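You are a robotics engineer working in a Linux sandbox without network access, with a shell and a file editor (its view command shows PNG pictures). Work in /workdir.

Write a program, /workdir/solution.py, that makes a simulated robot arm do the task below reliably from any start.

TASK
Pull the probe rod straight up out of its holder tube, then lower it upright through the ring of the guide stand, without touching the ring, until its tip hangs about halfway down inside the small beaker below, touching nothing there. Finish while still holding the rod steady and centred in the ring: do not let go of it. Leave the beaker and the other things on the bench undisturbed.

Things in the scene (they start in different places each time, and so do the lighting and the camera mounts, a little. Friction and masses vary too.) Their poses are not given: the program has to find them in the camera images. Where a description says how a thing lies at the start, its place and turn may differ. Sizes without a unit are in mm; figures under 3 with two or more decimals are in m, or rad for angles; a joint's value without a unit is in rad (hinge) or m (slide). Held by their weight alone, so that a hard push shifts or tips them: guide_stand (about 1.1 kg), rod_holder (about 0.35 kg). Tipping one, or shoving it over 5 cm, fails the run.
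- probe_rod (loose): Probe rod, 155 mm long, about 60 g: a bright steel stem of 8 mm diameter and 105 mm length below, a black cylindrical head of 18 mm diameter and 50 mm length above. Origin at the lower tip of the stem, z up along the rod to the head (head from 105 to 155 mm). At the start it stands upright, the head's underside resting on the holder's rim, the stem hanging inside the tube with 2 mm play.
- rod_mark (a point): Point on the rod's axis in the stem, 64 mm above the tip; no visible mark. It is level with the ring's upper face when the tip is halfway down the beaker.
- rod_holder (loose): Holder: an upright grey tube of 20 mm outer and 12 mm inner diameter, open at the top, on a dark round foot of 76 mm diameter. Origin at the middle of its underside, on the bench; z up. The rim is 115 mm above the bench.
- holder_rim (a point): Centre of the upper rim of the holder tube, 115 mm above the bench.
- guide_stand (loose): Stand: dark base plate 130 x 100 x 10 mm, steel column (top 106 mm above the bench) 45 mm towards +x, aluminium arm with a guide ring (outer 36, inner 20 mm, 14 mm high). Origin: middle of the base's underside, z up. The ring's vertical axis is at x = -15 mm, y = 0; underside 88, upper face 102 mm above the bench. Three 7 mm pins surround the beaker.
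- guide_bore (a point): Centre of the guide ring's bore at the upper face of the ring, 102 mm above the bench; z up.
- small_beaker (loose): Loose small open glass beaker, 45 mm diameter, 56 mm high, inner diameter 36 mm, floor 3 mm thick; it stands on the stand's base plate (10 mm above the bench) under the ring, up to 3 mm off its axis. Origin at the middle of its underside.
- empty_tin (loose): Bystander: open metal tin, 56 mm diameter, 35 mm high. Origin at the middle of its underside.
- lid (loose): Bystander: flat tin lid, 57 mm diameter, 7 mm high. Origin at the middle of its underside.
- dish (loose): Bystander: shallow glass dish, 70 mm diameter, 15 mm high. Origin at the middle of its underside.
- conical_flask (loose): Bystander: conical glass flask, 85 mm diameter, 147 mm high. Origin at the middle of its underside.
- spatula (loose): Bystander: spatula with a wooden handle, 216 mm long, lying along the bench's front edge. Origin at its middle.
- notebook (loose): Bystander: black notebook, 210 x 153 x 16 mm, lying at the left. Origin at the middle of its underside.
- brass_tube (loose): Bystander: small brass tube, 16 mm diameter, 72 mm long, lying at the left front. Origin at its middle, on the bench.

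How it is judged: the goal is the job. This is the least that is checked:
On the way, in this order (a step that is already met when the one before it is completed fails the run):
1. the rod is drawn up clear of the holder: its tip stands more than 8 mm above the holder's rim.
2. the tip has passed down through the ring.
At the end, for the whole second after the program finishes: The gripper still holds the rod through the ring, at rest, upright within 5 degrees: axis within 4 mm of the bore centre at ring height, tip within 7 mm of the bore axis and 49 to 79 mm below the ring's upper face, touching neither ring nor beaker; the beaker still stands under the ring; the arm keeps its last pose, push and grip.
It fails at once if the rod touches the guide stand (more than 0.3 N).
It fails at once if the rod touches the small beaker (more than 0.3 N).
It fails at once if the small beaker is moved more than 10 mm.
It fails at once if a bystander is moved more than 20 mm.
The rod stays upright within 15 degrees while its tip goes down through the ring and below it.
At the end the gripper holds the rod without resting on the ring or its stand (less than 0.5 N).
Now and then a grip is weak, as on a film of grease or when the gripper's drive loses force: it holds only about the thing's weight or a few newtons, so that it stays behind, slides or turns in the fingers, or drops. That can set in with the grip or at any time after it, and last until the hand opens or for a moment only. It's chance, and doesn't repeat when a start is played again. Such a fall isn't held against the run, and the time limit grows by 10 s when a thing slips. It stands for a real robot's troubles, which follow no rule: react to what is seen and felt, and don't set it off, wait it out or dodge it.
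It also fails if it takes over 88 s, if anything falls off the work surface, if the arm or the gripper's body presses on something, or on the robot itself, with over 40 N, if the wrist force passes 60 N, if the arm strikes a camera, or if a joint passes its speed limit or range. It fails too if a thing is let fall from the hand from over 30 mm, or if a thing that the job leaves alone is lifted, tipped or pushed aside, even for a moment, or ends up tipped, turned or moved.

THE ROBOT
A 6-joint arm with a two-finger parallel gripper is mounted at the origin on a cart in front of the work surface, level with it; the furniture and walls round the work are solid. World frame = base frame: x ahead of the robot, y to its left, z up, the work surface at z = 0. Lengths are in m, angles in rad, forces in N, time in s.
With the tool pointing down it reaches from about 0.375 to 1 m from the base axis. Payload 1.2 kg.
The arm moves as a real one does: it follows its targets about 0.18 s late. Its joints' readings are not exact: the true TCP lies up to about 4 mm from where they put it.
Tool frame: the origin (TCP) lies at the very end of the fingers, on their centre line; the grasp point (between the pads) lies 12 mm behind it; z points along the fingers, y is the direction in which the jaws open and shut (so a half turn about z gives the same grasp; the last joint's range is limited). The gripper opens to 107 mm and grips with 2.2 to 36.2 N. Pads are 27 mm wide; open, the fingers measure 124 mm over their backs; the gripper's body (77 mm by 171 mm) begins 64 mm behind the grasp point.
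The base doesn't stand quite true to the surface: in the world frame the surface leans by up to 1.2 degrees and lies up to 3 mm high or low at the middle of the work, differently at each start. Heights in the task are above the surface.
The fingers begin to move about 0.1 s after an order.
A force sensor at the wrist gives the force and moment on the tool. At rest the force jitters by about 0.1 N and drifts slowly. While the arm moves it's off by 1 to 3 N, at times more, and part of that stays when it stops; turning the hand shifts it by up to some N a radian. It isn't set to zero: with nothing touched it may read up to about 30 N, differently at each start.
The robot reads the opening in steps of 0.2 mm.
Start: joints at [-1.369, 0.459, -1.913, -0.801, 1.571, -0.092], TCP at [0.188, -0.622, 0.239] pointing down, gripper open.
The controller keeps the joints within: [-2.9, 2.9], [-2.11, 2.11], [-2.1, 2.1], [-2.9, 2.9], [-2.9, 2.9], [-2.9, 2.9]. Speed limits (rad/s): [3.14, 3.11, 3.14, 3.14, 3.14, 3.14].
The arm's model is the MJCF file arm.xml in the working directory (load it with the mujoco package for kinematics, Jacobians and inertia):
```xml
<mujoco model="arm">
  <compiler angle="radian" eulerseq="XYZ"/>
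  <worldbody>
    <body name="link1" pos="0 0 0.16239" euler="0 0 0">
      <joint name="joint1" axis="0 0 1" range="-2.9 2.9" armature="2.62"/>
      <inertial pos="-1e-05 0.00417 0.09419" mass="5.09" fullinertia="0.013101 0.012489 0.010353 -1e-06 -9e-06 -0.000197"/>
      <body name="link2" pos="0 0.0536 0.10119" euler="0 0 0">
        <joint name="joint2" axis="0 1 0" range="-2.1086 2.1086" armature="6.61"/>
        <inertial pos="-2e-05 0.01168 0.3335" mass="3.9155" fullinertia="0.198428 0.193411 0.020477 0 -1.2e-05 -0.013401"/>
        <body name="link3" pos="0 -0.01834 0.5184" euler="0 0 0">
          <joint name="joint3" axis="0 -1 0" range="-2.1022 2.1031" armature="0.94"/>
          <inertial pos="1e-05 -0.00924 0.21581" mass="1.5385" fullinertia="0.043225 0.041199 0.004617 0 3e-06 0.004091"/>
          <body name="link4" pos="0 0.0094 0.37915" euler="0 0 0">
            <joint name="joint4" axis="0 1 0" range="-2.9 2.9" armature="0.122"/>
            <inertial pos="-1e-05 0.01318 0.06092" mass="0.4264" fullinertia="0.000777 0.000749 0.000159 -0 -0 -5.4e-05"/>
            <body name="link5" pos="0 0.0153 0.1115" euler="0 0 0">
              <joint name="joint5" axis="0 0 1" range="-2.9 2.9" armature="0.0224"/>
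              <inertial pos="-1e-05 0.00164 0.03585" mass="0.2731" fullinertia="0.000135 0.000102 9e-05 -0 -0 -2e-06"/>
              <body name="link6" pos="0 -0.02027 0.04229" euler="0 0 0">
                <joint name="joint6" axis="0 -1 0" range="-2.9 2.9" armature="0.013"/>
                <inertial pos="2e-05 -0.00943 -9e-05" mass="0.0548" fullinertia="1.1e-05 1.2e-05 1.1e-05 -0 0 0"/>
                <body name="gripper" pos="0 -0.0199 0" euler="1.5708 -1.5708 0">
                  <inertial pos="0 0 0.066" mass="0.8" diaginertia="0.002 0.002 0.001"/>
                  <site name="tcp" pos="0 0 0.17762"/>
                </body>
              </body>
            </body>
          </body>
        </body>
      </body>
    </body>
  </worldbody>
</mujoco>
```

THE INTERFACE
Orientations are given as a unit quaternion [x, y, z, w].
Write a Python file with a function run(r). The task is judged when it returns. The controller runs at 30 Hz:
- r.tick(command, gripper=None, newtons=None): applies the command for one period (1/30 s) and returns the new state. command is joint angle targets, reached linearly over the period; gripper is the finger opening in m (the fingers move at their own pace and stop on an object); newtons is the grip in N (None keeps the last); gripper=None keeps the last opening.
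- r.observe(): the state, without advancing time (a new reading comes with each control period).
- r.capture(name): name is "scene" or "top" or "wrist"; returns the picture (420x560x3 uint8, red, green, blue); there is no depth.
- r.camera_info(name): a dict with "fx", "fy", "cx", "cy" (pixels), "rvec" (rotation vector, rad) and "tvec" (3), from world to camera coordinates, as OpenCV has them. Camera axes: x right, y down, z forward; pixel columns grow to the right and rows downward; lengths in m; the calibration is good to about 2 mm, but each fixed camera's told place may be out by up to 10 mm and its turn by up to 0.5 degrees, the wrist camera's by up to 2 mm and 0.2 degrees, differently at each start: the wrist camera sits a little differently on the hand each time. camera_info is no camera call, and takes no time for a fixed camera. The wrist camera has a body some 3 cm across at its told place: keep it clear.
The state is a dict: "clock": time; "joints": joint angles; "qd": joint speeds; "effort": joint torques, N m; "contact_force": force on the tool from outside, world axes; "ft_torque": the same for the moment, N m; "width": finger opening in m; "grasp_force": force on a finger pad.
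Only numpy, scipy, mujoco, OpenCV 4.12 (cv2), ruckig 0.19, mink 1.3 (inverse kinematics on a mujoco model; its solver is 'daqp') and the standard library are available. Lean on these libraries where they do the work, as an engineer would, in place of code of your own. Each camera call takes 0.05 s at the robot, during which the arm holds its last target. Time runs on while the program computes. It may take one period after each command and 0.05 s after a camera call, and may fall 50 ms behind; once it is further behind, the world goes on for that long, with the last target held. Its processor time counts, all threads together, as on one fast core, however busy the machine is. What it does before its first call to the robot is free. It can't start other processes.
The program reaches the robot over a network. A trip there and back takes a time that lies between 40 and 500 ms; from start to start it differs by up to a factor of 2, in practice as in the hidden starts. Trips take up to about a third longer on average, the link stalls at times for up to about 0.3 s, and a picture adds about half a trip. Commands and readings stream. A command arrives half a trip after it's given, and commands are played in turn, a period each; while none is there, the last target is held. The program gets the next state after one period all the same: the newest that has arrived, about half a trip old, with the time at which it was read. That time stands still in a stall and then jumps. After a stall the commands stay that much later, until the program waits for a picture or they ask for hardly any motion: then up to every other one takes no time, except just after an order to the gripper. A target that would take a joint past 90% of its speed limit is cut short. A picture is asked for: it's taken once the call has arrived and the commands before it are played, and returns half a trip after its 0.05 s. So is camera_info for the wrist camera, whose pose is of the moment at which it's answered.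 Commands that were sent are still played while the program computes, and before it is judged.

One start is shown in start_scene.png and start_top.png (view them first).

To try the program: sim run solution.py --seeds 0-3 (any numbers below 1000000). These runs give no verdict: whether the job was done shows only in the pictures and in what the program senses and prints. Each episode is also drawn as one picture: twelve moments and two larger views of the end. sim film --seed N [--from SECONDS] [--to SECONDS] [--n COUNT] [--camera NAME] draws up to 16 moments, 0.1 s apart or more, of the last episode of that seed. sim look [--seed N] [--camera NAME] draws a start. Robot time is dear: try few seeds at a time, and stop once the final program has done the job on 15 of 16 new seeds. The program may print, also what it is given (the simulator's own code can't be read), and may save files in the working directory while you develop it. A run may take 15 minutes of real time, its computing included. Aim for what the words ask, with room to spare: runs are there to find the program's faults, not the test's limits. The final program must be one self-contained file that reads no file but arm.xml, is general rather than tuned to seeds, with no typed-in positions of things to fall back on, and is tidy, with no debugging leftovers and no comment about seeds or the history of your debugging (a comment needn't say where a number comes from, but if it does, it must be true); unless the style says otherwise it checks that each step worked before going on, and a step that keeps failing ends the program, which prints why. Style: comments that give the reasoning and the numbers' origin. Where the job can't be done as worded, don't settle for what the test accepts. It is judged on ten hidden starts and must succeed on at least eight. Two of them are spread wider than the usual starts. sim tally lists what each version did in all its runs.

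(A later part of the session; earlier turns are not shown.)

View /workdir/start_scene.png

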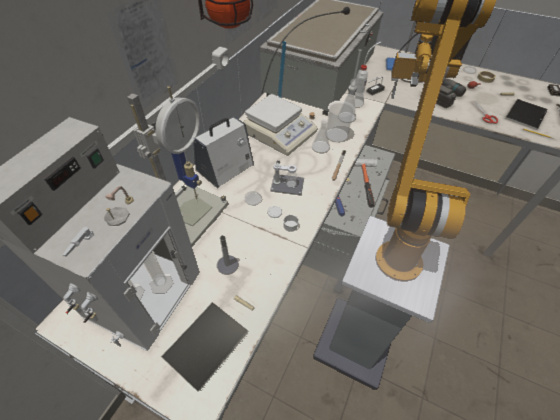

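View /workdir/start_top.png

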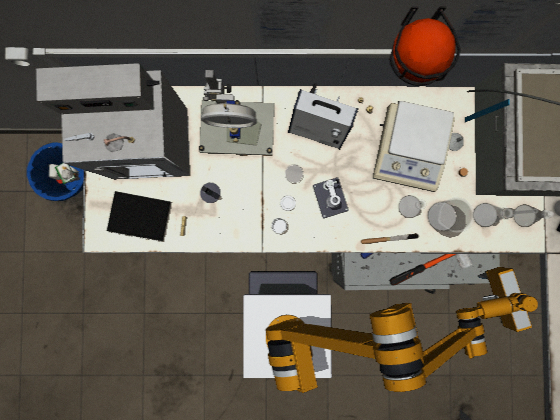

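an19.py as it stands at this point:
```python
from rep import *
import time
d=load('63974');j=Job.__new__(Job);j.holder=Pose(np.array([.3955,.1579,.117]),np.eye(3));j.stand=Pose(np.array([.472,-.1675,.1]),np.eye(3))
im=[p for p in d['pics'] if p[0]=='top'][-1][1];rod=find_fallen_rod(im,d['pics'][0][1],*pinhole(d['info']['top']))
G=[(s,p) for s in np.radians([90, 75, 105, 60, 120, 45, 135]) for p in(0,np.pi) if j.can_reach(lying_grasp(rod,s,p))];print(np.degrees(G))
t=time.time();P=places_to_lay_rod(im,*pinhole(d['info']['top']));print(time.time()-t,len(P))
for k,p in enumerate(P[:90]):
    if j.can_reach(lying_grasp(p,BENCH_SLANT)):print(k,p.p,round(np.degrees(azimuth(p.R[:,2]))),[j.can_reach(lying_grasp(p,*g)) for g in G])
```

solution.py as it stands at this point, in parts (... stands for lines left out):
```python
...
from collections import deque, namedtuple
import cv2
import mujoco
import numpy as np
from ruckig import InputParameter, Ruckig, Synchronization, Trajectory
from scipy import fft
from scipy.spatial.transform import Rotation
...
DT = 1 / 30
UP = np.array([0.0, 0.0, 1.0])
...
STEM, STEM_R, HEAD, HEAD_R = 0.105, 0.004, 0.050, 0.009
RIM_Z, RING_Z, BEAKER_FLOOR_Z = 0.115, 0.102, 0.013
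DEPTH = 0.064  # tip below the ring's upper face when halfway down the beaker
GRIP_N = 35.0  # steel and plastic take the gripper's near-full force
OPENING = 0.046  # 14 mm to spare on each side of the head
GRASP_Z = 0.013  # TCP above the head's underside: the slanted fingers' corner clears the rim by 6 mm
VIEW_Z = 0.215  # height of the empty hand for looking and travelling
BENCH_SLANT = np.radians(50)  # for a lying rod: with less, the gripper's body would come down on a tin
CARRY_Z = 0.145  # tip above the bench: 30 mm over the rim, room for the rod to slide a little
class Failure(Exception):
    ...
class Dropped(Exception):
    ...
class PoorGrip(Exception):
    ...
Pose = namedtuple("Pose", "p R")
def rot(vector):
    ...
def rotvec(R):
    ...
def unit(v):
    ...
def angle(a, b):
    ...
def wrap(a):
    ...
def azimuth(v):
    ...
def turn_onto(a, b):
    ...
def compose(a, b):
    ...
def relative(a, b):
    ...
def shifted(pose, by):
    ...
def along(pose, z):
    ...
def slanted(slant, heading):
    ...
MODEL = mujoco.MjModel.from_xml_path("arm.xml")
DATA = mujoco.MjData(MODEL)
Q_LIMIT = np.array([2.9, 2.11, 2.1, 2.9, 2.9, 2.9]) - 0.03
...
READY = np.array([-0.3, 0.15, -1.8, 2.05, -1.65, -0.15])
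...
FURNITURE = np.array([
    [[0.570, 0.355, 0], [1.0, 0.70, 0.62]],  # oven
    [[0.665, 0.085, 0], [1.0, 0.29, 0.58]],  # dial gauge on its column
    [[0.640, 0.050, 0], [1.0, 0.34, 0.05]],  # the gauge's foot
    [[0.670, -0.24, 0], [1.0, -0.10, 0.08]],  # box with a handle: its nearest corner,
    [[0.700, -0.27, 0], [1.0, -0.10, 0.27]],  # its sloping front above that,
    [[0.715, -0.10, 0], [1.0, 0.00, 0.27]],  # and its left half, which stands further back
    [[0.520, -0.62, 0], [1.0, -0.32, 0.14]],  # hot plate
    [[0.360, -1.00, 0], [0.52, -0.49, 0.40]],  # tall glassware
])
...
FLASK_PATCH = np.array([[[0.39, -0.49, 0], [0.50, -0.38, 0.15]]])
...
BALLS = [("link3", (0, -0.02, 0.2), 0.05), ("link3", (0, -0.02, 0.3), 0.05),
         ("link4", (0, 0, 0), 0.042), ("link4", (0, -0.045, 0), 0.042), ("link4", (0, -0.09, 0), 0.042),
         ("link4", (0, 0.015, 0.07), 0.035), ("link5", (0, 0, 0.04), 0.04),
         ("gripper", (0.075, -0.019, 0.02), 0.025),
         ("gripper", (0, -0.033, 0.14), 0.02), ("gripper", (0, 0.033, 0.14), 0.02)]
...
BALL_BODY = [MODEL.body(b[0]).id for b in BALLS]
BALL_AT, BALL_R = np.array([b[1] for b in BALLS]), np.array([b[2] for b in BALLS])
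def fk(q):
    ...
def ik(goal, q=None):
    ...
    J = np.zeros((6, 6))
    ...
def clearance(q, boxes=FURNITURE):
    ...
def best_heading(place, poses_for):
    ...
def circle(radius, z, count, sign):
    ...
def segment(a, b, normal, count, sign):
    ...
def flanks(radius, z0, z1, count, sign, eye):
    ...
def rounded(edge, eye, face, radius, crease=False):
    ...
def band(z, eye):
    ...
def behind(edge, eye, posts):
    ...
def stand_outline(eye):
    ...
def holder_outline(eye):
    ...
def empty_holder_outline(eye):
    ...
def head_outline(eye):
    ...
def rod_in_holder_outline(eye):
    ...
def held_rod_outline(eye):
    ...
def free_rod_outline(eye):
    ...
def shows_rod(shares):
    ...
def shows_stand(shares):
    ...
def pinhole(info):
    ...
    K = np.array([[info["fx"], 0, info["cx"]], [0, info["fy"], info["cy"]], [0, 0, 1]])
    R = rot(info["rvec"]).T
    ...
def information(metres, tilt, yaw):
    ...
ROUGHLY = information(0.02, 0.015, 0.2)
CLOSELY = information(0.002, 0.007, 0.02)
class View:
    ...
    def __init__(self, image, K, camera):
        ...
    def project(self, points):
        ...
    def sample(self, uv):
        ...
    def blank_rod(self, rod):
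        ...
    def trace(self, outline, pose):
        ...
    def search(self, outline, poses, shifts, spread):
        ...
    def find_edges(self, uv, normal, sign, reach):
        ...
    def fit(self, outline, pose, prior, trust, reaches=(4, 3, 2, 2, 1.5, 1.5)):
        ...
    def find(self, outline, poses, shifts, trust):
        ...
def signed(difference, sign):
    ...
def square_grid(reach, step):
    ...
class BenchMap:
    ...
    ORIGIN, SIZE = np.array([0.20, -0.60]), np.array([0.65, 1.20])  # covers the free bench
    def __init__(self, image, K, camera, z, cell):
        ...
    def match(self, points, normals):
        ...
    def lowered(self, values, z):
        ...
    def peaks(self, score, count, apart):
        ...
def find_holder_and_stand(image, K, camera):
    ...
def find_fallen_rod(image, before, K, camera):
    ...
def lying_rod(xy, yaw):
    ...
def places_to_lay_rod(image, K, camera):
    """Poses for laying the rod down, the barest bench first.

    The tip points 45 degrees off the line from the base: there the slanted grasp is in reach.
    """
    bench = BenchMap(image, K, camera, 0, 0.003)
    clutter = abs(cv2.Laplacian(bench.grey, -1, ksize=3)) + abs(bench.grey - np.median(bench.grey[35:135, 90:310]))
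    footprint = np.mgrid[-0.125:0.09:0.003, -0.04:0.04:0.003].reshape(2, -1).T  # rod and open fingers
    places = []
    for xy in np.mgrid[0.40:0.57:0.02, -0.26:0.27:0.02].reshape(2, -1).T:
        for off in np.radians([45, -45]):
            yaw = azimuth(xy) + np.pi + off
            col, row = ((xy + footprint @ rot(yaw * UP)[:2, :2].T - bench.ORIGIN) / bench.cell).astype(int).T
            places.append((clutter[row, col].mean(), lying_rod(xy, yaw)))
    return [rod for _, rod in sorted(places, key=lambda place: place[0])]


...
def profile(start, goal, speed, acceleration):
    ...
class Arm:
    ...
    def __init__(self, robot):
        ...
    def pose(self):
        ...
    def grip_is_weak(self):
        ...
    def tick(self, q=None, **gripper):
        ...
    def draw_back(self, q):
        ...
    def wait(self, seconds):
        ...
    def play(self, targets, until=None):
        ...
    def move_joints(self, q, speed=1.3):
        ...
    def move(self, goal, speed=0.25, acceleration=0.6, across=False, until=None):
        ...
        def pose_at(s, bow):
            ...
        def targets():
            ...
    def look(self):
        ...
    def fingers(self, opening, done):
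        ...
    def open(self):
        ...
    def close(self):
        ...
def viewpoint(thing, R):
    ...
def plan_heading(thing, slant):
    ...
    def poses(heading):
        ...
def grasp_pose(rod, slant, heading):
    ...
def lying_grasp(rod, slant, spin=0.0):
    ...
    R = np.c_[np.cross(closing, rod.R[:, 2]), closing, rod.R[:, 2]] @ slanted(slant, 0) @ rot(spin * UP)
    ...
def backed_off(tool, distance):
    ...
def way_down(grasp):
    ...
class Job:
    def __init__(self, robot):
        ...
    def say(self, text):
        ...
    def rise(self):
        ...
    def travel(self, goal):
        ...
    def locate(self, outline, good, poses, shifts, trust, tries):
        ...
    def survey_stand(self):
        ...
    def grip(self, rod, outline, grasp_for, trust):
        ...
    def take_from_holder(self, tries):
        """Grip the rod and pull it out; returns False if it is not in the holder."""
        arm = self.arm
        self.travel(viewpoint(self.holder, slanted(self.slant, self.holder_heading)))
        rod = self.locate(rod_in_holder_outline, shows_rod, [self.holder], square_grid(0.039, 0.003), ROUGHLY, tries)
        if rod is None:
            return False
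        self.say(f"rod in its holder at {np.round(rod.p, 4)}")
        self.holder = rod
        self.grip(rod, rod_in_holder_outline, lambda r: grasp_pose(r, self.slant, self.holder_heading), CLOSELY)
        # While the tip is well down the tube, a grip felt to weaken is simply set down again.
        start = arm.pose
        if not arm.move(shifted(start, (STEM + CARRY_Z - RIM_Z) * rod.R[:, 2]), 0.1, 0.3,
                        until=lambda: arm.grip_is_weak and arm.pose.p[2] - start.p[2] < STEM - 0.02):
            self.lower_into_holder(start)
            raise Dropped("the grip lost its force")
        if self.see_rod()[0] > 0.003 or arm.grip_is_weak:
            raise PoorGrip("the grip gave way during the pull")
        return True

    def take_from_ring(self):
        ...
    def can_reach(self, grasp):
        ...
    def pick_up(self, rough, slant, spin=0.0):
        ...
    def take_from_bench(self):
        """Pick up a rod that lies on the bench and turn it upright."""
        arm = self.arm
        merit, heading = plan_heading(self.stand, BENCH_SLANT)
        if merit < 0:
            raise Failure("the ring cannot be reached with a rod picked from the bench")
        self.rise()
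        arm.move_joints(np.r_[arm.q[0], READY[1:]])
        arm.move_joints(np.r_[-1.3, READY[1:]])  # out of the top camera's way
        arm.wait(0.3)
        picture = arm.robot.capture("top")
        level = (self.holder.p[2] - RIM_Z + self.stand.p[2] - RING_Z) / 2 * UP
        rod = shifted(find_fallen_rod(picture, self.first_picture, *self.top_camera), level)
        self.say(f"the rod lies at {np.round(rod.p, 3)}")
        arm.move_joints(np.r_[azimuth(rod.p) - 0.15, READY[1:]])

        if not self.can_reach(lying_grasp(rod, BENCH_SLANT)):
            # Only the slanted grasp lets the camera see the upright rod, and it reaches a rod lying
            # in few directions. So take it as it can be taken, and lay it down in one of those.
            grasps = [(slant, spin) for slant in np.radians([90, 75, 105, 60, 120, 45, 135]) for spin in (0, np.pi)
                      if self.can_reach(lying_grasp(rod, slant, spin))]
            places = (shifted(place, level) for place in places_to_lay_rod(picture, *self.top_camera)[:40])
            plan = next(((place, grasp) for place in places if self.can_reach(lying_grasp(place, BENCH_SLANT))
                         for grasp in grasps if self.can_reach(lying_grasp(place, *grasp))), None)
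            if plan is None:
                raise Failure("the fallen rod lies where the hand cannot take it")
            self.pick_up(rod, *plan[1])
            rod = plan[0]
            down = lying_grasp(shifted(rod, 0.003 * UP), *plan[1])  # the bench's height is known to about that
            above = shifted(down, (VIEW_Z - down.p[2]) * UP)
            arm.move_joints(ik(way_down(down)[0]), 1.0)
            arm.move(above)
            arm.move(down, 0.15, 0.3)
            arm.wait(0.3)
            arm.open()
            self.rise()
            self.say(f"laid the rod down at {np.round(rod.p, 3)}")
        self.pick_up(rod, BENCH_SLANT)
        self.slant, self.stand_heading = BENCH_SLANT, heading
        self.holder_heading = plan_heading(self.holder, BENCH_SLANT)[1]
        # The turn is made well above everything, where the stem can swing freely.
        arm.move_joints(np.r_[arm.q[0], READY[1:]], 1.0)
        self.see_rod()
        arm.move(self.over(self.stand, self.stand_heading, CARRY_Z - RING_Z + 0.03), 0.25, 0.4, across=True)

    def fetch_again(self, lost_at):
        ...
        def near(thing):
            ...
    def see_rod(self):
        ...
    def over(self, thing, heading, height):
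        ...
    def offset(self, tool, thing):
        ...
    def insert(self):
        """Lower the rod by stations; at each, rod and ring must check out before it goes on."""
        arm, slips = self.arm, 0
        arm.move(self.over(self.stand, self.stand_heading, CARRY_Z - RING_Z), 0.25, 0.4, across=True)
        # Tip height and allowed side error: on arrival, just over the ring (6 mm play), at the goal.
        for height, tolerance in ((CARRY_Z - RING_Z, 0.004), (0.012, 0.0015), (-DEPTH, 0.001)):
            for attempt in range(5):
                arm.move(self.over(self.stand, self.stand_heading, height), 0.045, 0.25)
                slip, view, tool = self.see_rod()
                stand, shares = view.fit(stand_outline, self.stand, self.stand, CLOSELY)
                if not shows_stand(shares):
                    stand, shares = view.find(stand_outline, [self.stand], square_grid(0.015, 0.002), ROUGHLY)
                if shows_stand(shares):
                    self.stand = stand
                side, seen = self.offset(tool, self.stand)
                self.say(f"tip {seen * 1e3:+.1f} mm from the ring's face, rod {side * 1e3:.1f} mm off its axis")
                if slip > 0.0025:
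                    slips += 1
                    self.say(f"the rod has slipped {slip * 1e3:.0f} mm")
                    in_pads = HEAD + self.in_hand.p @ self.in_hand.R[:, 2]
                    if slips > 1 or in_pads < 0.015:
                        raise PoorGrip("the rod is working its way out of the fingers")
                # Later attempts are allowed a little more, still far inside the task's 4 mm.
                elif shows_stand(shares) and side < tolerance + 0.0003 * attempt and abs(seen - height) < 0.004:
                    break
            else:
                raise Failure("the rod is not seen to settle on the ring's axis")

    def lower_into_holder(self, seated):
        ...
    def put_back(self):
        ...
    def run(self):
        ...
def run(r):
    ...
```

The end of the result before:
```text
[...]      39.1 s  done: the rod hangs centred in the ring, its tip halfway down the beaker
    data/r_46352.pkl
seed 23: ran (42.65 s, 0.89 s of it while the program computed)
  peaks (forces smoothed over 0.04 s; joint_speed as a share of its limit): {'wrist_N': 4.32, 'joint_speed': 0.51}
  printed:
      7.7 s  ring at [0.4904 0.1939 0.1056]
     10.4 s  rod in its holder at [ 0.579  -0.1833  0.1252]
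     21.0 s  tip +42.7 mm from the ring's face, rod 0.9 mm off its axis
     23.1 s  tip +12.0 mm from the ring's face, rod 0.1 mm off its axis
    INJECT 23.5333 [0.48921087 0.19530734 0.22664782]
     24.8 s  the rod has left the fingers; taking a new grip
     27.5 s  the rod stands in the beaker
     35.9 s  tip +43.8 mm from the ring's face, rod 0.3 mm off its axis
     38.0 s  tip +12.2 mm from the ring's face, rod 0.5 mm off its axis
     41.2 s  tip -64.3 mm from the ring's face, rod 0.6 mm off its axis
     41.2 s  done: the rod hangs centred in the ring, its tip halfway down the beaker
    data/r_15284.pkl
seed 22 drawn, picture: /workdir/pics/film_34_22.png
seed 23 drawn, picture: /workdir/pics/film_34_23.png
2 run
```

```bash
cd /workdir; python - <<'E'
s=open('solution.py').read()
def rep(a,b,n=1):
    global s
    assert s.count(a)>=1,a
    s=s.replace(a,b)
rep('''    """Poses for laying the rod down, the barest bench first.

    The tip points 45 degrees off the line from the base: there the slanted grasp is in reach.''','''    """Poses for laying the rod down: the barest eighth of the bench, the barest first.

    The tip points 45 or 65 degrees off the line from the base: there the slanted grasp is in reach.''')
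rep("np.radians([45, -45])","np.radians([45, -45, 65, -65])")
rep("key=lambda place: place[0])]","key=lambda place: place[0])[:len(places) // 8]]")
rep("*self.top_camera)[:40])","*self.top_camera))")
open('solution.py','w').write(s)
E
sed -i 's/P\[:90\]/P/' an19.py; python an19.py | grep True | head -3
(cat solution.py; sed -n '/^def run(r):$/,$p' touch.py | awk '/^def run/{n++} n==2'; cat <<'E'
_sr=Job.see_rod
def _s(self):
    x=_sr(self);print('   slip %.1f'%(x[0]*1e3),np.round(self.in_hand.p*1e3,1));return x
Job.see_rod=_s
E
) > touch2.py; sim run touch2.py --seeds 9; sim run touch2.py --seeds 24-25
```

```text
53 [0.42 0.26 0.01] 147 [True, True, False, False, False, False]
88 [0.4  0.26 0.01] 148 [True, True, False, False, False, False]
seed 9: ran (48.09 s, 0.41 s of it while the program computed)
  peaks (forces smoothed over 0.04 s; joint_speed as a share of its limit): {'wrist_N': 2.59, 'joint_speed': 0.51}
  printed:
      7.3 s  ring at [ 0.5342 -0.165   0.1037]
     10.0 s  rod in its holder at [0.5695 0.2612 0.1148]
       slip 1.2 [8.5 0.1 9.7]
       slip 0.2 [8.4 0.1 9.9]
     20.7 s  tip +42.9 mm from the ring's face, rod 0.2 mm off its axis
       slip 0.3 [ 8.2  0.1 10.1]
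     22.8 s  tip +11.9 mm from the ring's face, rod 0.2 mm off its axis
       slip 0.5 [ 8.4  0.1 10. ]
     25.9 s  tip -63.8 mm from the ring's face, rod 1.6 mm off its axis
       slip 0.1 [ 8.4  0.1 10. ]
     27.2 s  tip -64.2 mm from the ring's face, rod 0.5 mm off its axis
     27.2 s  done: the rod hangs centred in the ring, its tip halfway down the beaker
    slant 46.0
    fwd [(4.8, -0.0), (5.0, -0.0), (5.1, 0.2), (5.2, 0.2), (5.3, 0.3), (5.4, 0.4), (5.5, 0.6), (5.6, 0.7), (5.7, 0.6), (5.8, 0.7), (5.9, 0.8), (6.0, 0.9)]
    back [(7.3, 0.1), (7.3, 0.1), (7.4, 0.1), (7.5, 0.0), (7.6, 0.2), (7.7, 0.3), (7.7, 0.3), (7.7, 0.3), (8.1, 0.6), (8.2, 0.7), (8.3, 0.8), (8.3, 0.7)]
    left [(4.7, 0.1), (4.8, -0.0), (5.0, 0.2), (5.1, 0.1), (5.2, 0.0), (5.3, 0.1), (5.4, -0.1), (5.6, 0.2), (5.7, 0.4), (5.7, 0.6), (5.8, 0.7), (5.8, 1.0)]
    right [(5.5, -0.0), (5.6, 0.1), (5.8, 0.3), (5.9, 0.2), (6.0, -0.1), (6.1, 0.0), (6.3, 0.2), (6.3, 0.3), (6.4, 0.6), (6.5, 0.5), (6.5, 0.9), (6.6, 0.9)]
seed 9 drawn, picture: /workdir/pics/film_35_9.png
1 run
seed 24: ran (47.91 s, 0.78 s of it while the program computed)
  peaks (forces smoothed over 0.04 s; joint_speed as a share of its limit): {'wrist_N': 2.11, 'joint_speed': 0.51}
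  printed:
      7.9 s  ring at [ 0.425  -0.255   0.0986]
     10.8 s  rod in its holder at [0.3873 0.244  0.1191]
       slip 0.9 [ 5.9 -1.9 11.7]
       slip 0.2 [ 5.8 -2.  11.9]
     22.3 s  tip +42.4 mm from the ring's face, rod 0.4 mm off its axis
       slip 0.2 [ 5.8 -2.  12.1]
     24.5 s  tip +12.1 mm from the ring's face, rod 0.1 mm off its axis
       slip 0.2 [ 5.8 -2.  12.3]
     27.7 s  tip -64.1 mm from the ring's face, rod 0.6 mm off its axis
     27.7 s  done: the rod hangs centred in the ring, its tip halfway down the beaker
    slant 29.999999999999996
    fwd [(7.2, 0.1), (7.3, 0.2), (7.4, 0.3), (7.4, 0.1), (7.6, 0.1), (7.7, 0.0), (7.8, 0.1), (7.9, 0.3), (8.0, 0.3), (8.1, 0.6), (8.2, 0.7), (8.2, 0.8)]
    back [(3.8, 0.4), (3.9, 0.2), (4.0, 0.1), (4.1, -0.1), (4.3, -0.1), (4.4, -0.0), (4.5, 0.1), (4.6, 0.1), (4.7, 0.3), (4.7, 0.3), (4.8, 0.3), (4.9, 0.6)]
    left [(5.3, 0.3), (5.5, 0.0), (5.6, 0.1), (5.7, 0.1), (5.8, 0.4), (6.0, 0.0), (6.1, 0.1), (6.2, 0.2), (6.3, 0.4), (6.3, 0.6), (6.3, 0.8), (6.4, 0.9)]
    right [(4.1, 0.1), (4.2, 0.0), (4.4, -0.1), (4.5, -0.2), (4.6, -0.1), (4.7, -0.1), (4.8, -0.3), (4.9, -0.1), (5.0, 0.2), (5.0, 0.3), (5.1, 0.4), (5.1, 0.9)]
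seed 25: ran (47.11 s, 0.57 s of it while the program computed)
  peaks (forces smoothed over 0.04 s; joint_speed as a share of its limit): {'wrist_N': 1.91, 'joint_speed': 0.51}
  printed:
      7.9 s  ring at [0.4791 0.2936 0.1023]
     11.1 s  rod in its holder at [ 0.5426 -0.2492  0.1191]
       slip 0.9 [ 5.8 -1.7 11.6]
       slip 0.2 [ 5.7 -1.8 11.8]
     22.4 s  tip +42.5 mm from the ring's face, rod 0.8 mm off its axis
       slip 0.2 [ 5.7 -1.8 12. ]
     24.5 s  tip +12.0 mm from the ring's face, rod 0.3 mm off its axis
       slip 0.3 [ 5.5 -1.8 12.2]
     27.6 s  tip -64.1 mm from the ring's face, rod 0.7 mm off its axis
     27.6 s  done: the rod hangs centred in the ring, its tip halfway down the beaker
    slant 29.999999999999996
    fwd [(5.7, 0.0), (5.8, 0.1), (6.0, 0.2), (6.1, 0.1), (6.2, 0.2), (6.3, 0.1), (6.4, 0.1), (6.5, 0.2), (6.6, 0.4), (6.7, 0.6), (6.8, 0.9), (6.8, 0.8)]
    back [(4.6, 0.0), (4.7, -0.0), (4.8, 0.1), (4.8, 0.3), (4.9, 0.2), (5.0, 0.2), (5.1, 0.3), (5.2, 0.5), (5.2, 0.5), (5.2, 0.5), (5.5, 0.8), (5.5, 0.8)]
    left [(5.4, -0.1), (5.5, -0.2), (5.7, -0.2), (5.8, -0.4), (6.0, -0.1), (6.1, -0.2), (6.2, 0.1), (6.2, 0.1), (6.3, 0.4), (6.3, 0.8), (6.4, 1.0), (6.4, 1.0)]
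    right [(3.9, -0.0), (3.9, 0.0), (4.0, 0.2), (4.1, 0.2), (4.2, 0.1), (4.3, 0.2), (4.4, 0.3), (4.6, 0.1), (4.7, 0.1), (4.7, 0.6), (4.8, 0.5), (4.9, 0.7)]
seed 24 drawn, picture: /workdir/pics/film_37_24.png
seed 25 drawn, picture: /workdir/pics/film_37_25.png
2 run
```

```bash
cd /workdir; python - <<'E'
s=open('solution.py').read()
def rep(a,b,n=1):
    global s
    assert s.count(a)>=1,a
    s=s.replace(a,b)
rep("(-DEPTH, 0.001)):","(-DEPTH, 0.0005)):")
rep("if slip > 0.0025:","if slip > 0.0015:  # three times the scatter of the measurement")
rep("tolerance + 0.0003 * attempt","tolerance + 0.0004 * attempt")
rep("        if self.see_rod()[0] > 0.003 or","        # The first figure also holds the error of the approach, of about 1 mm.\n        if self.see_rod()[0] > 0.003 or")
open('solution.py','w').write(s)
E
sed -n '1,175p' solution.py; python -m pyflakes solution.py 2>&1 | head; awk 'length>120{print FILENAME": "FNR": "length}' solution.py; wc -l solution.py
```

```bash
cd /workdir; sed -n '/^# -* the arm/,$p' solution.py
```

```text
"""Draw the probe rod out of its holder and hang it through the guide ring, into the beaker.

The top camera finds holder and stand to about 2 cm. All fine work is done with the wrist
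camera, by fitting the things' known outlines to edges in the picture. Rod and ring are
measured in the same picture, so the errors of the joints and of the camera mount cancel.

The hand holds the rod's head slanted, pointing away from the robot. That keeps the wrist
off the tall apparatus at the back, and lets the camera see the whole rod from the side.
"""
from collections import deque, namedtuple

import cv2
import mujoco
import numpy as np
from ruckig import InputParameter, Ruckig, Synchronization, Trajectory
from scipy import fft
from scipy.spatial.transform import Rotation

cv2.setNumThreads(1)  # the processor time of all threads is charged
DT = 1 / 30
UP = np.array([0.0, 0.0, 1.0])

# Sizes from the task.
STEM, STEM_R, HEAD, HEAD_R = 0.105, 0.004, 0.050, 0.009
RIM_Z, RING_Z, BEAKER_FLOOR_Z = 0.115, 0.102, 0.013
DEPTH = 0.064  # tip below the ring's upper face when halfway down the beaker

GRIP_N = 35.0  # steel and plastic take the gripper's near-full force
OPENING = 0.046  # 14 mm to spare on each side of the head
GRASP_Z = 0.013  # TCP above the head's underside: the slanted fingers' corner clears the rim by 6 mm
VIEW_Z = 0.215  # height of the empty hand for looking and travelling
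BENCH_SLANT = np.radians(50)  # for a lying rod: with less, the gripper's body would come down on a tin
CARRY_Z = 0.145  # tip above the bench: 30 mm over the rim, room for the rod to slide a little


class Failure(Exception):
    """A step that cannot be made to work: ends the program."""


class Dropped(Exception):
    """The hand does not have the rod, or has set it down, and must fetch it anew."""


class PoorGrip(Exception):
    """The rod is still in the hand, but the grip cannot be trusted."""


# ---------------------------------------------------------------------------- geometry

Pose = namedtuple("Pose", "p R")


def rot(vector):
    return cv2.Rodrigues(np.asarray(vector, float))[0]


def rotvec(R):
    return Rotation.from_matrix(R).as_rotvec()


def unit(v):
    return v / np.linalg.norm(v, axis=-1, keepdims=True)


def angle(a, b):
    return np.arccos(np.clip(a @ b, -1, 1))


def wrap(a):
    return (a + np.pi) % (2 * np.pi) - np.pi


def azimuth(v):
    return np.arctan2(v[1], v[0])


def turn_onto(a, b):
    """The smallest rotation that takes unit vector a to b."""
    return rot(np.cross(a, b) / np.sinc(angle(a, b) / np.pi))


def compose(a, b):
    return Pose(a.p + a.R @ b.p, a.R @ b.R)


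def relative(a, b):
    """Pose b in the frame of pose a."""
    return Pose(a.R.T @ (b.p - a.p), a.R.T @ b.R)


def shifted(pose, by):
    return Pose(pose.p + by, pose.R)


def along(pose, z):
    """The point at height z on the pose's own z axis."""
    return pose.p + z * pose.R[:, 2]


def slanted(slant, heading):
    """Tool orientation: fingers `slant` off the vertical towards `heading`, camera underneath."""
    return rot(UP * heading) @ rot([0, np.pi - slant, 0])


# ---------------------------------------------------------------------------- kinematics

MODEL = mujoco.MjModel.from_xml_path("arm.xml")
DATA = mujoco.MjData(MODEL)
Q_LIMIT = np.array([2.9, 2.11, 2.1, 2.9, 2.9, 2.9]) - 0.03
# With the wrist as it starts, the elbow's limit keeps a downward hand beyond about 0.6 m. The
# work is nearer, so the wrist is flipped (joint 5 negative). This posture has it so, high up.
READY = np.array([-0.3, 0.15, -1.8, 2.05, -1.65, -0.15])

# Keep-out boxes (low corner, high corner) round the bench's furniture, measured in the two
# fixed cameras' pictures and grown by about 1 cm.
FURNITURE = np.array([
    [[0.570, 0.355, 0], [1.0, 0.70, 0.62]],  # oven
    [[0.665, 0.085, 0], [1.0, 0.29, 0.58]],  # dial gauge on its column
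    [[0.640, 0.050, 0], [1.0, 0.34, 0.05]],  # the gauge's foot
    [[0.670, -0.24, 0], [1.0, -0.10, 0.08]],  # box with a handle: its nearest corner,
    [[0.700, -0.27, 0], [1.0, -0.10, 0.27]],  # its sloping front above that,
    [[0.715, -0.10, 0], [1.0, 0.00, 0.27]],  # and its left half, which stands further back
    [[0.520, -0.62, 0], [1.0, -0.32, 0.14]],  # hot plate
    [[0.360, -1.00, 0], [0.52, -0.49, 0.40]],  # tall glassware
])
# The conical flask is loose; this is the patch where its neck has been seen to stand.
FLASK_PATCH = np.array([[[0.39, -0.49, 0], [0.50, -0.38, 0.15]]])
# Balls (body, centre in the body, radius) that cover forearm, wrist and hand, sized from the
# pictures. In the gripper's frame the TCP is at z = 0.178.
BALLS = [("link3", (0, -0.02, 0.2), 0.05), ("link3", (0, -0.02, 0.3), 0.05),
         ("link4", (0, 0, 0), 0.042), ("link4", (0, -0.045, 0), 0.042), ("link4", (0, -0.09, 0), 0.042),
         ("link4", (0, 0.015, 0.07), 0.035), ("link5", (0, 0, 0.04), 0.04),
         ("gripper", (0.075, -0.019, 0.02), 0.025),
         ("gripper", (0, -0.033, 0.14), 0.02), ("gripper", (0, 0.033, 0.14), 0.02)]
BALLS += [("gripper", (x, y, z), 0.025) for x in (-0.02, 0.02) for y in (-0.068, 0, 0.068) for z in (0.04, 0.085)]
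BALL_BODY = [MODEL.body(b[0]).id for b in BALLS]
BALL_AT, BALL_R = np.array([b[1] for b in BALLS]), np.array([b[2] for b in BALLS])


def fk(q):
    DATA.qpos[:] = q
    mujoco.mj_kinematics(MODEL, DATA)
    return Pose(DATA.site_xpos[0].copy(), DATA.site_xmat[0].reshape(3, 3).copy())


def ik(goal, q=None):
    """Joints for a TCP pose, on the branch of q (default: flipped wrist); None if out of range."""
    q = np.r_[azimuth(goal.p) - 0.15, 0.5, READY[2:]] if q is None else np.array(q)
    J = np.zeros((6, 6))
    for _ in range(25):
        now = fk(q)
        error = np.r_[goal.p - now.p, cv2.Rodrigues(goal.R @ now.R.T)[0].ravel()]
        if abs(error).max() < 3e-5:
            return q if (abs(q) < Q_LIMIT).all() else None
        mujoco.mj_comPos(MODEL, DATA)
        mujoco.mj_jacSite(MODEL, DATA, J[:3], J[3:], 0)
        step = J.T @ np.linalg.solve(J @ J.T + 1e-5 * np.eye(6), error)
        q += step * min(1, 0.4 / abs(step).max())
    return None


def clearance(q, boxes=FURNITURE):
    """The arm's least distance from the boxes and the bench."""
    fk(q)
    centres = DATA.xpos[BALL_BODY] + np.einsum("nij,nj->ni", DATA.xmat[BALL_BODY].reshape(-1, 3, 3), BALL_AT)
    outside = np.maximum(np.maximum(boxes[:, :1] - centres, centres - boxes[:, 1:]), 0)
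    return min((np.linalg.norm(outside, axis=2) - BALL_R).min(), (centres[:, 2] - BALL_R).min())


def best_heading(place, poses_for):
    """(merit, heading) of the best direction from which to work at a place.

    poses_for(heading) lists the tool poses needed. Merit is their clearance, of which 45 mm is
    enough, less a little for not facing straight out from the base.
    """
solution.py: 856: 129
1041 solution.py
```

```text
# ---------------------------------------------------------------------------- the arm

def profile(start, goal, speed, acceleration):
    """A jerk-limited straight run from start to goal, as one sample for each control period."""
    n = len(start)
    wish, path = InputParameter(n), Trajectory(n)
    wish.current_position, wish.target_position = list(start), list(goal)
    wish.max_velocity, wish.max_acceleration, wish.max_jerk = [speed] * n, [acceleration] * n, [5 * acceleration] * n
    wish.synchronization = Synchronization.Phase
    Ruckig(n).calculate(wish, path)
    return [np.array(path.at_time(min(t, path.duration))[0]) for t in np.arange(DT, path.duration + DT, DT)]


class Arm:
    """Guarded motion and the wrist camera."""

    def __init__(self, robot):
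        self.robot = robot
        self.state = robot.observe()
        self.q = np.array(self.state["joints"])
        self.K, camera = pinhole(robot.camera_info("wrist"))
        self.mount = relative(fk(self.q), camera)
        self.holding = False

    @property
    def pose(self):
        """Where the TCP was last told to be."""
        return fk(self.q)

    @property
    def grip_is_weak(self):
        return self.state["grasp_force"] < 0.9 * GRIP_N  # a sound grip reads within 1 % of the order

    def tick(self, q=None, **gripper):
        self.q = self.q if q is None else q
        self.state = self.robot.tick(self.q, **gripper)
        if self.holding and self.state["width"] < 2 * HEAD_R - 0.003:
            # The commands are some way ahead of the readings, and would bring the closed fingers
            # down on a rod that stands below: so open and draw back at once.
            self.holding = False
            self.tick(gripper=OPENING)
            above = ik(shifted(fk(self.state["joints"]), 0.015 * UP), self.q)
            self.draw_back(self.state["joints"] if above is None else above)
            raise Dropped("the rod has left the fingers")

    def draw_back(self, q):
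        for target in profile(self.q, q, 1.0, 8.0):
            self.tick(target)

    def wait(self, seconds):
        for _ in range(round(seconds / DT)):
            self.tick()

    def play(self, targets, until=None):
        """Run through joint targets, unless `until` cuts the run short; returns whether it ended."""
        recent = deque([self.state], maxlen=15)
        for q in targets:
            self.tick(q)
            # Moving and turning shift the force reading too, but by much less in half a second.
            if np.linalg.norm(self.state["contact_force"] - recent[0]["contact_force"]) > 18:
                self.draw_back(recent[0]["joints"])
                raise Failure("the hand ran into something")
            recent.append(self.state)
            if until is not None and until():
                return False
        return True

    def move_joints(self, q, speed=1.3):
        self.play(profile(self.q, q, speed, 2 * speed))

    def move(self, goal, speed=0.25, acceleration=0.6, across=False, until=None):
        """Move the TCP in a straight line.

        A move `across` the bench bows away from the base as far as the elbow's limit demands.
        """
        start = self.pose
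        # Splitting off the swing about the base makes the hand turn the same way round as the arm.
        swing = wrap(azimuth(goal.p) - azimuth(start.p)) * UP
        turn = rotvec(rot(-swing) @ goal.R @ start.R.T)
        outward = np.r_[unit((start.p + goal.p)[:2]), 0]

        def pose_at(s, bow):
            return Pose(start.p + s * (goal.p - start.p) + bow * np.sin(np.pi * s) * outward,
                        rot(s * swing) @ rot(s * turn) @ start.R)

        # A radian of turning is given the time of 0.25 m of travel.
        length = max(np.linalg.norm(goal.p - start.p), 0.25 * np.linalg.norm(rotvec(goal.R @ start.R.T)), 1e-4)
        bow = 0.0
        if across:
            for bow in np.arange(0, 0.2, 0.02):
                joints = [ik(pose_at(s, bow)) for s in np.linspace(0, 1, 11)]
                if all(q is not None for q in joints) and min(q[2] for q in joints[1:-1]) > 0.01 - Q_LIMIT[2]:
                    break
            else:
                raise Failure("there is no way across the bench")
            # Slow enough that no joint passes 1.5 rad/s, half its limit.
            length = max(length, 10 * abs(np.diff(joints, axis=0)).max() * speed / 1.5)

        def targets():
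            for travelled in profile([0], [length], speed, acceleration):
                q = ik(pose_at(travelled[0] / length, bow), self.q)
                if q is None or abs(q - self.q).max() > 2.7 * DT:  # the joints' limit is 3.1 rad/s
                    raise Failure("the path leaves the arm's reach")
                yield q

        return self.play(targets(), until)

    def look(self):
        """A wrist picture with the arm at rest, and the tool's pose when it was taken."""
        self.wait(0.5)  # the arm lags 0.18 s and has all but settled after three times that
        for _ in range(4):
            image = self.robot.capture("wrist")
            self.state = self.robot.observe()
            if abs(self.state["joints"] - self.q).max() < 0.004:
                break
            self.wait(0.2)
        tool = fk(self.state["joints"])
        return View(image, self.K, compose(tool, self.mount)), tool

    def fingers(self, opening, done):
        """Ease the fingers to an opening, so as not to knock the rod; wait until done() or 2 s."""
        width = self.state["width"]
        for w in np.linspace(width, opening, 15):
            self.tick(gripper=w, newtons=GRIP_N)
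        for _ in range(60):
            if done():
                return True
            self.tick()
        return False

    def open(self):
        self.holding = False
        if not self.fingers(OPENING, lambda: abs(self.state["width"] - OPENING) < 0.002):
            raise Failure("the fingers do not open")

    def close(self):
        self.fingers(0.0, lambda: self.state["grasp_force"] > 1 or self.state["width"] < 0.002)
        self.wait(0.2)  # for the force to build up
        self.holding = abs(self.state["width"] - 2 * HEAD_R) < 0.003
        if not self.holding:
            raise Dropped("the fingers did not close on the head")


# ---------------------------------------------------------------------------- the job

def viewpoint(thing, R):
    """Shows a whole thing to the wrist camera, with the fingers 5 cm higher than the rod's top."""
    return Pose(np.r_[thing.p[:2], VIEW_Z] - 0.045 * np.r_[unit(R[:2, 2]), 0], R)


def plan_heading(thing, slant):
    """(merit, heading) for all the work at the holder or the stand."""
    xy = thing.p[:2]
    low, high = np.r_[xy, RIM_Z + GRASP_Z], np.r_[xy, CARRY_Z + STEM + GRASP_Z]
    nearer = np.r_[-0.025 * unit(xy), -0.008]  # the place may be this far out, on the side where reach ends

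    def poses(heading):
        R = slanted(slant, heading)
        approach = [Pose(low, R), backed_off(Pose(low, R), 0.045), viewpoint(thing, R)]
        return [Pose(low, R), Pose(high, R)] + [shifted(pose, nearer) for pose in approach]

    return best_heading(xy, poses)


def grasp_pose(rod, slant, heading):
    """The slanted grasp on a standing rod, pads parallel to it so that closing does not tilt it."""
    return Pose(along(rod, GRASP_Z), turn_onto(UP, rod.R[:, 2]) @ slanted(slant, heading))


def lying_grasp(rod, slant, spin=0.0):
    """A grasp on a lying rod, pads upright, camera towards the tip (or away, with spin = pi)."""
    closing = unit(np.cross(UP, rod.R[:, 2]))
    R = np.c_[np.cross(closing, rod.R[:, 2]), closing, rod.R[:, 2]] @ slanted(slant, 0) @ rot(spin * UP)
    # The lower corner of the 27 mm wide fingers stays 4 mm over the bench.
    return Pose(along(rod, GRASP_Z) + (0.004 + 0.0135 * abs(R[2, 0]) - HEAD_R) * UP, R)


def backed_off(tool, distance):
    return Pose(along(tool, -distance), tool.R)


def way_down(grasp):
    """The poses by which the hand comes down to the bench: high above, the viewpoint, the grasp."""
    view = backed_off(grasp, 0.09)
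    return [Pose(np.r_[view.p[:2], VIEW_Z], grasp.R), view, grasp]


class Job:
    def __init__(self, robot):
        self.arm = Arm(robot)
        self.top_camera = pinhole(robot.camera_info("top"))
        self.first_picture = robot.capture("top")
        self.holder, self.stand = find_holder_and_stand(self.first_picture, *self.top_camera)
        self.in_hand = None  # the rod's pose in the tool frame
        # The least slant gives the best view; more keeps the wrist further from the furniture.
        plans = []
        for slant in np.radians([30, 38, 46]):
            at_holder, at_stand = plan_heading(self.holder, slant), plan_heading(self.stand, slant)
            plans.append((min(at_holder[0], at_stand[0]), slant, at_holder[1], at_stand[1]))
            if plans[-1][0] > 0.025:
                break
        merit, self.slant, self.holder_heading, self.stand_heading = max(plans, key=lambda plan: plan[0])
        if merit < -0.015:  # the keep-out boxes and the balls are generous by about this much
            raise Failure("holder or stand cannot be reached clear of the furniture")

    def say(self, text):
        print(f"{self.arm.state['clock']:5.1f} s  {text}")

    # ---- finding and fetching

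    def rise(self):
        """Take the empty hand up high enough to pass over rod and flask."""
        tool = self.arm.pose
        if tool.p[2] < VIEW_Z - 0.01:
            self.arm.move(shifted(tool, (VIEW_Z - tool.p[2]) * UP))

    def travel(self, goal):
        self.rise()
        self.arm.move(goal, 0.4, 0.9, across=True)

    def locate(self, outline, good, poses, shifts, trust, tries):
        """A thing's pose from the wrist camera, stepping aside for further tries; None if unseen."""
        here = self.arm.pose
        for aside in (0, 0.025, -0.025)[:tries]:
            if aside:
                self.arm.move(shifted(here, aside * here.R[:, 1] + 0.015 * UP))
            pose, shares = self.arm.look()[0].find(outline, poses, shifts, trust)
            if good(shares) and abs(pose.p[2] - poses[0].p[2]) < 0.022:
                return pose
        return None

    def survey_stand(self):
        """Done first, with the hand empty, so that the rod can be carried straight to the ring."""
        self.arm.tick(gripper=OPENING, newtons=GRIP_N)
        self.arm.move_joints(np.r_[self.arm.q[0], READY[1:]], 1.6)  # flips the wrist beside the bench
        self.arm.move_joints(READY)
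        self.travel(viewpoint(self.stand, slanted(self.slant, self.stand_heading)))
        poses = [Pose(self.stand.p, self.stand.R @ rot(yaw * UP)) for yaw in (0, -0.08, 0.08)]
        self.stand = self.locate(stand_outline, shows_stand, poses, square_grid(0.039, 0.003), ROUGHLY, 3)
        if self.stand is None:
            raise Failure("the wrist camera cannot find the stand")
        self.say(f"ring at {np.round(self.stand.p, 4)}")

    def grip(self, rod, outline, grasp_for, trust):
        """Close in on a rod that has been seen, measure it again from 45 mm away, and grip it."""
        arm = self.arm
        arm.move(backed_off(grasp_for(rod), 0.045))
        closer, shares = arm.look()[0].fit(outline, rod, rod, trust)
        if not shows_rod(shares):
            raise Dropped("the rod is not where it was seen")
        arm.move(grasp_for(closer), 0.1)
        arm.wait(0.3)
        arm.close()
        self.in_hand = relative(fk(arm.state["joints"]), closer)

    def take_from_holder(self, tries):
        """Grip the rod and pull it out; returns False if it is not in the holder."""
        arm = self.arm
        self.travel(viewpoint(self.holder, slanted(self.slant, self.holder_heading)))
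        rod = self.locate(rod_in_holder_outline, shows_rod, [self.holder], square_grid(0.039, 0.003), ROUGHLY, tries)
        if rod is None:
            return False
        self.say(f"rod in its holder at {np.round(rod.p, 4)}")
        self.holder = rod
        self.grip(rod, rod_in_holder_outline, lambda r: grasp_pose(r, self.slant, self.holder_heading), CLOSELY)
        # While the tip is well down the tube, a grip felt to weaken is simply set down again.
        start = arm.pose
        if not arm.move(shifted(start, (STEM + CARRY_Z - RIM_Z) * rod.R[:, 2]), 0.1, 0.3,
                        until=lambda: arm.grip_is_weak and arm.pose.p[2] - start.p[2] < STEM - 0.02):
            self.lower_into_holder(start)
            raise Dropped("the grip lost its force")
        # The first figure also holds the error of the approach, of about 1 mm.
        if self.see_rod()[0] > 0.003 or arm.grip_is_weak:
            raise PoorGrip("the grip gave way during the pull")
        return True

    def take_from_ring(self):
        """Fetch a rod that fell through the ring and stands in the beaker; False if it is not there."""
        arm = self.arm
        self.travel(viewpoint(self.stand, slanted(self.slant, self.stand_heading)))
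        # With 6 mm of play in the ring and 14 mm in the beaker, it leans by up to 0.23 rad.
        leans = sorted((v for v in square_grid(0.21, 0.07) if np.linalg.norm(v) < 0.25), key=np.linalg.norm)
        poses = [Pose(along(self.stand, BEAKER_FLOOR_Z + STEM - RING_Z), rot(v)) for v in leans]
        trust = information([0.01, 0.01, 0.002], 0.1, 0.1)
        rod = self.locate(free_rod_outline, shows_rod, poses, square_grid(0.012, 0.0015), trust, 1)
        if rod is None:
            return False
        self.say("the rod stands in the beaker")
        self.grip(rod, free_rod_outline, lambda r: grasp_pose(r, self.slant, self.stand_heading),
                  information(0.002, 0.05, 0.1))
        # Upright and centred first, which takes it away from the ring's wall; then right out.
        arm.move(self.over(self.stand, self.stand_heading, -DEPTH), 0.04, 0.2)
        arm.move(self.over(self.stand, self.stand_heading, CARRY_Z - RING_Z), 0.08, 0.3)
        return True

    def can_reach(self, grasp):
        standing = [[np.r_[thing.p[:2] - r, 0], thing.p + [r, r, 0]] for thing, r in ((self.holder, 0.012), (self.stand, 0.035))]
        boxes = np.vstack([FURNITURE, FLASK_PATCH, standing])
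        return all(q is not None and clearance(q, boxes) > 0 and abs(q).max() < 2.75 for q in map(ik, way_down(grasp)))

    def pick_up(self, rough, slant, spin=0.0):
        """Grip a lying rod and lift it."""
        high, view, _ = way_down(lying_grasp(rough, slant, spin))
        self.arm.move_joints(ik(high))
        self.arm.move(view)
        poses = [Pose(rough.p, rot(yaw * UP) @ rough.R) for yaw in (0, -0.04, 0.04, -0.08, 0.08, -0.12, 0.12)]
        rod = self.locate(free_rod_outline, shows_rod, poses, square_grid(0.036, 0.002),
                          information([0.03, 0.03, 0.004], 0.05, 0.1), 2)
        if rod is None:
            raise Dropped("the rod no longer lies where it was seen")
        self.grip(rod, free_rod_outline, lambda r: lying_grasp(r, slant, spin), information(0.003, 0.02, 0.05))
        self.arm.move(shifted(self.arm.pose, (VIEW_Z - self.arm.pose.p[2]) * UP), 0.2, 0.5)

    def take_from_bench(self):
        """Pick up a rod that lies on the bench and turn it upright."""
        arm = self.arm
        merit, heading = plan_heading(self.stand, BENCH_SLANT)
        if merit < 0:
            raise Failure("the ring cannot be reached with a rod picked from the bench")
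        self.rise()
        arm.move_joints(np.r_[arm.q[0], READY[1:]])
        arm.move_joints(np.r_[-1.3, READY[1:]])  # out of the top camera's way
        arm.wait(0.3)
        picture = arm.robot.capture("top")
        level = (self.holder.p[2] - RIM_Z + self.stand.p[2] - RING_Z) / 2 * UP
        rod = shifted(find_fallen_rod(picture, self.first_picture, *self.top_camera), level)
        self.say(f"the rod lies at {np.round(rod.p, 3)}")
        arm.move_joints(np.r_[azimuth(rod.p) - 0.15, READY[1:]])

        if not self.can_reach(lying_grasp(rod, BENCH_SLANT)):
            # Only the slanted grasp lets the camera see the upright rod, and it reaches a rod lying
            # in few directions. So take it as it can be taken, and lay it down in one of those.
            grasps = [(slant, spin) for slant in np.radians([90, 75, 105, 60, 120, 45, 135]) for spin in (0, np.pi)
                      if self.can_reach(lying_grasp(rod, slant, spin))]
            places = (shifted(place, level) for place in places_to_lay_rod(picture, *self.top_camera))
            plan = next(((place, grasp) for place in places if self.can_reach(lying_grasp(place, BENCH_SLANT))
                         for grasp in grasps if self.can_reach(lying_grasp(place, *grasp))), None)
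            if plan is None:
                raise Failure("the fallen rod lies where the hand cannot take it")
            self.pick_up(rod, *plan[1])
            rod = plan[0]
            down = lying_grasp(shifted(rod, 0.003 * UP), *plan[1])  # the bench's height is known to about that
            above = shifted(down, (VIEW_Z - down.p[2]) * UP)
            arm.move_joints(ik(way_down(down)[0]), 1.0)
            arm.move(above)
            arm.move(down, 0.15, 0.3)
            arm.wait(0.3)
            arm.open()
            self.rise()
            self.say(f"laid the rod down at {np.round(rod.p, 3)}")
        self.pick_up(rod, BENCH_SLANT)
        self.slant, self.stand_heading = BENCH_SLANT, heading
        self.holder_heading = plan_heading(self.holder, BENCH_SLANT)[1]
        # The turn is made well above everything, where the stem can swing freely.
        arm.move_joints(np.r_[arm.q[0], READY[1:]], 1.0)
        self.see_rod()
        arm.move(self.over(self.stand, self.stand_heading, CARRY_Z - RING_Z + 0.03), 0.25, 0.4, across=True)

    def fetch_again(self, lost_at):
        """Look for the rod where it can have gone from the place where the hand lost it."""
        def near(thing):
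            return np.linalg.norm(lost_at[:2] - thing.p[:2]) < 0.05

        if not (near(self.holder) and self.take_from_holder(2) or near(self.stand) and self.take_from_ring()):
            self.take_from_bench()

    # ---- with the rod in the hand

    def see_rod(self):
        """Update the rod's pose in the hand. Returns how far it has slipped, the view and the tool pose."""
        for _ in range(3):
            view, tool = self.arm.look()
            last, closing, pivot = compose(tool, self.in_hand), tool.R[:, 1], along(tool, -0.012)
            rod, shares = view.fit(held_rod_outline, last, last, information(0.001, 0.006, 0.1))
            if shares[:2].min() < 0.75 or np.linalg.norm(rod.p - last.p) > 0.002:
                # Between flat pads it can only slide, or turn about the closing direction.
                turns = [rot(a * closing) for a in np.radians(np.arange(-20, 21, 2))]
                poses = [Pose(pivot + T @ (last.p - pivot), T @ last.R) for T in turns]
                slid = view.search(held_rod_outline, poses, np.arange(-0.04, 0.012, 0.001)[:, None] * last.R[:, 2], 1)
                other = view.fit(held_rod_outline, slid, slid, information(0.004, 0.04, 0.1))
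                if other[1].sum() > shares.sum():
                    rod, shares = other
            if shows_rod(shares):
                self.in_hand = relative(tool, rod)
                view.blank_rod(rod)
                # Sideways the change is not slip: the pads centre the rod as they close.
                moved = np.array([along(rod, z) - along(last, z) for z in (0, -STEM)])
                return np.linalg.norm(np.cross(moved, closing), axis=1).max(), view, tool
            self.arm.move(shifted(self.arm.pose, 0.004 * last.R[:, 2]))  # changes the background
        raise Failure("the rod cannot be made out in the hand")

    def over(self, thing, heading, height):
        """The tool pose that puts the held rod on a thing's axis, its tip `height` above the mouth."""
        axis = self.in_hand.R[:, 2]
        R = slanted(angle(axis, -UP), heading)
        R = turn_onto(R @ axis, thing.R[:, 2]) @ R
        return Pose(along(thing, height + STEM) - R @ self.in_hand.p, R)

    def offset(self, tool, thing):
        """The held rod's distance from a thing's axis (the worse of tip and mouth), and its tip's height."""
        rod = relative(thing, compose(tool, self.in_hand))
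        tip, mouth = along(rod, -STEM), along(rod, -rod.p[2] / rod.R[2, 2])
        return max(np.hypot(*tip[:2]), np.hypot(*mouth[:2])), tip[2]

    def insert(self):
        """Lower the rod by stations; at each, rod and ring must check out before it goes on."""
        arm, slips = self.arm, 0
        arm.move(self.over(self.stand, self.stand_heading, CARRY_Z - RING_Z), 0.25, 0.4, across=True)
        # Tip height and allowed side error: on arrival, just over the ring (6 mm play), at the goal.
        for height, tolerance in ((CARRY_Z - RING_Z, 0.004), (0.012, 0.0015), (-DEPTH, 0.0005)):
            for attempt in range(5):
                arm.move(self.over(self.stand, self.stand_heading, height), 0.045, 0.25)
                slip, view, tool = self.see_rod()
                stand, shares = view.fit(stand_outline, self.stand, self.stand, CLOSELY)
                if not shows_stand(shares):
                    stand, shares = view.find(stand_outline, [self.stand], square_grid(0.015, 0.002), ROUGHLY)
                if shows_stand(shares):
                    self.stand = stand
                side, seen = self.offset(tool, self.stand)
                self.say(f"tip {seen * 1e3:+.1f} mm from the ring's face, rod {side * 1e3:.1f} mm off its axis")
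                if slip > 0.0015:  # three times the scatter of the measurement
                    slips += 1
                    self.say(f"the rod has slipped {slip * 1e3:.0f} mm")
                    in_pads = HEAD + self.in_hand.p @ self.in_hand.R[:, 2]
                    if slips > 1 or in_pads < 0.015:
                        raise PoorGrip("the rod is working its way out of the fingers")
                # Later attempts are allowed a little more, still far inside the task's 4 mm.
                elif shows_stand(shares) and side < tolerance + 0.0004 * attempt and abs(seen - height) < 0.004:
                    break
            else:
                raise Failure("the rod is not seen to settle on the ring's axis")

    def lower_into_holder(self, seated):
        # Stop 3 mm short, so that the head is never pressed on the rim; it drops that last bit.
        self.arm.move(shifted(seated, 0.003 * self.holder.R[:, 2]), 0.07, 0.3)
        self.arm.wait(0.3)

    def put_back(self):
        """Stand the rod in its holder again, to take a fresh grip."""
        arm = self.arm
        rod = compose(arm.pose, self.in_hand)
        arm.move(shifted(arm.pose, max(0, CARRY_Z - along(rod, -STEM)[2]) * rod.R[:, 2]), 0.1, 0.3)
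        arm.move(self.over(self.holder, self.holder_heading, CARRY_Z - RIM_Z - 0.01), 0.25, 0.4, across=True)
        for _ in range(4):
            _, view, tool = self.see_rod()
            holder, shares = view.fit(empty_holder_outline, self.holder, self.holder, CLOSELY)
            if shares.mean() > 0.5:
                self.holder = holder
                if self.offset(tool, holder)[0] < 0.0015:  # the tube has 2 mm play
                    self.lower_into_holder(self.over(holder, self.holder_heading, -STEM))
                    return
            arm.move(self.over(self.holder, self.holder_heading, 0.015), 0.08, 0.3)
        raise Failure("the rod cannot be lined up with its holder")

    def run(self):
        self.survey_stand()
        lost_at = None
        for _ in range(4):  # about as many as the time allows
            try:
                try:
                    if lost_at is not None:
                        self.fetch_again(lost_at)
                    elif not self.take_from_holder(3):
                        raise Failure("the wrist camera cannot find the rod in its holder")
                    self.insert()
                    self.say("done: the rod hangs centred in the ring, its tip halfway down the beaker")
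                    return
                except PoorGrip as trouble:
                    self.say(f"{trouble}; putting it back")
                    self.put_back()
            except Dropped as trouble:
                self.say(f"{trouble}; taking a new grip")
            lost_at = fk(self.arm.state["joints"]).p
            self.arm.open()
        raise Failure("four grips in a row did not hold")


def run(r):
    try:
        Job(r).run()
    except Failure as reason:
        print(f"Stopped: {reason}")
```

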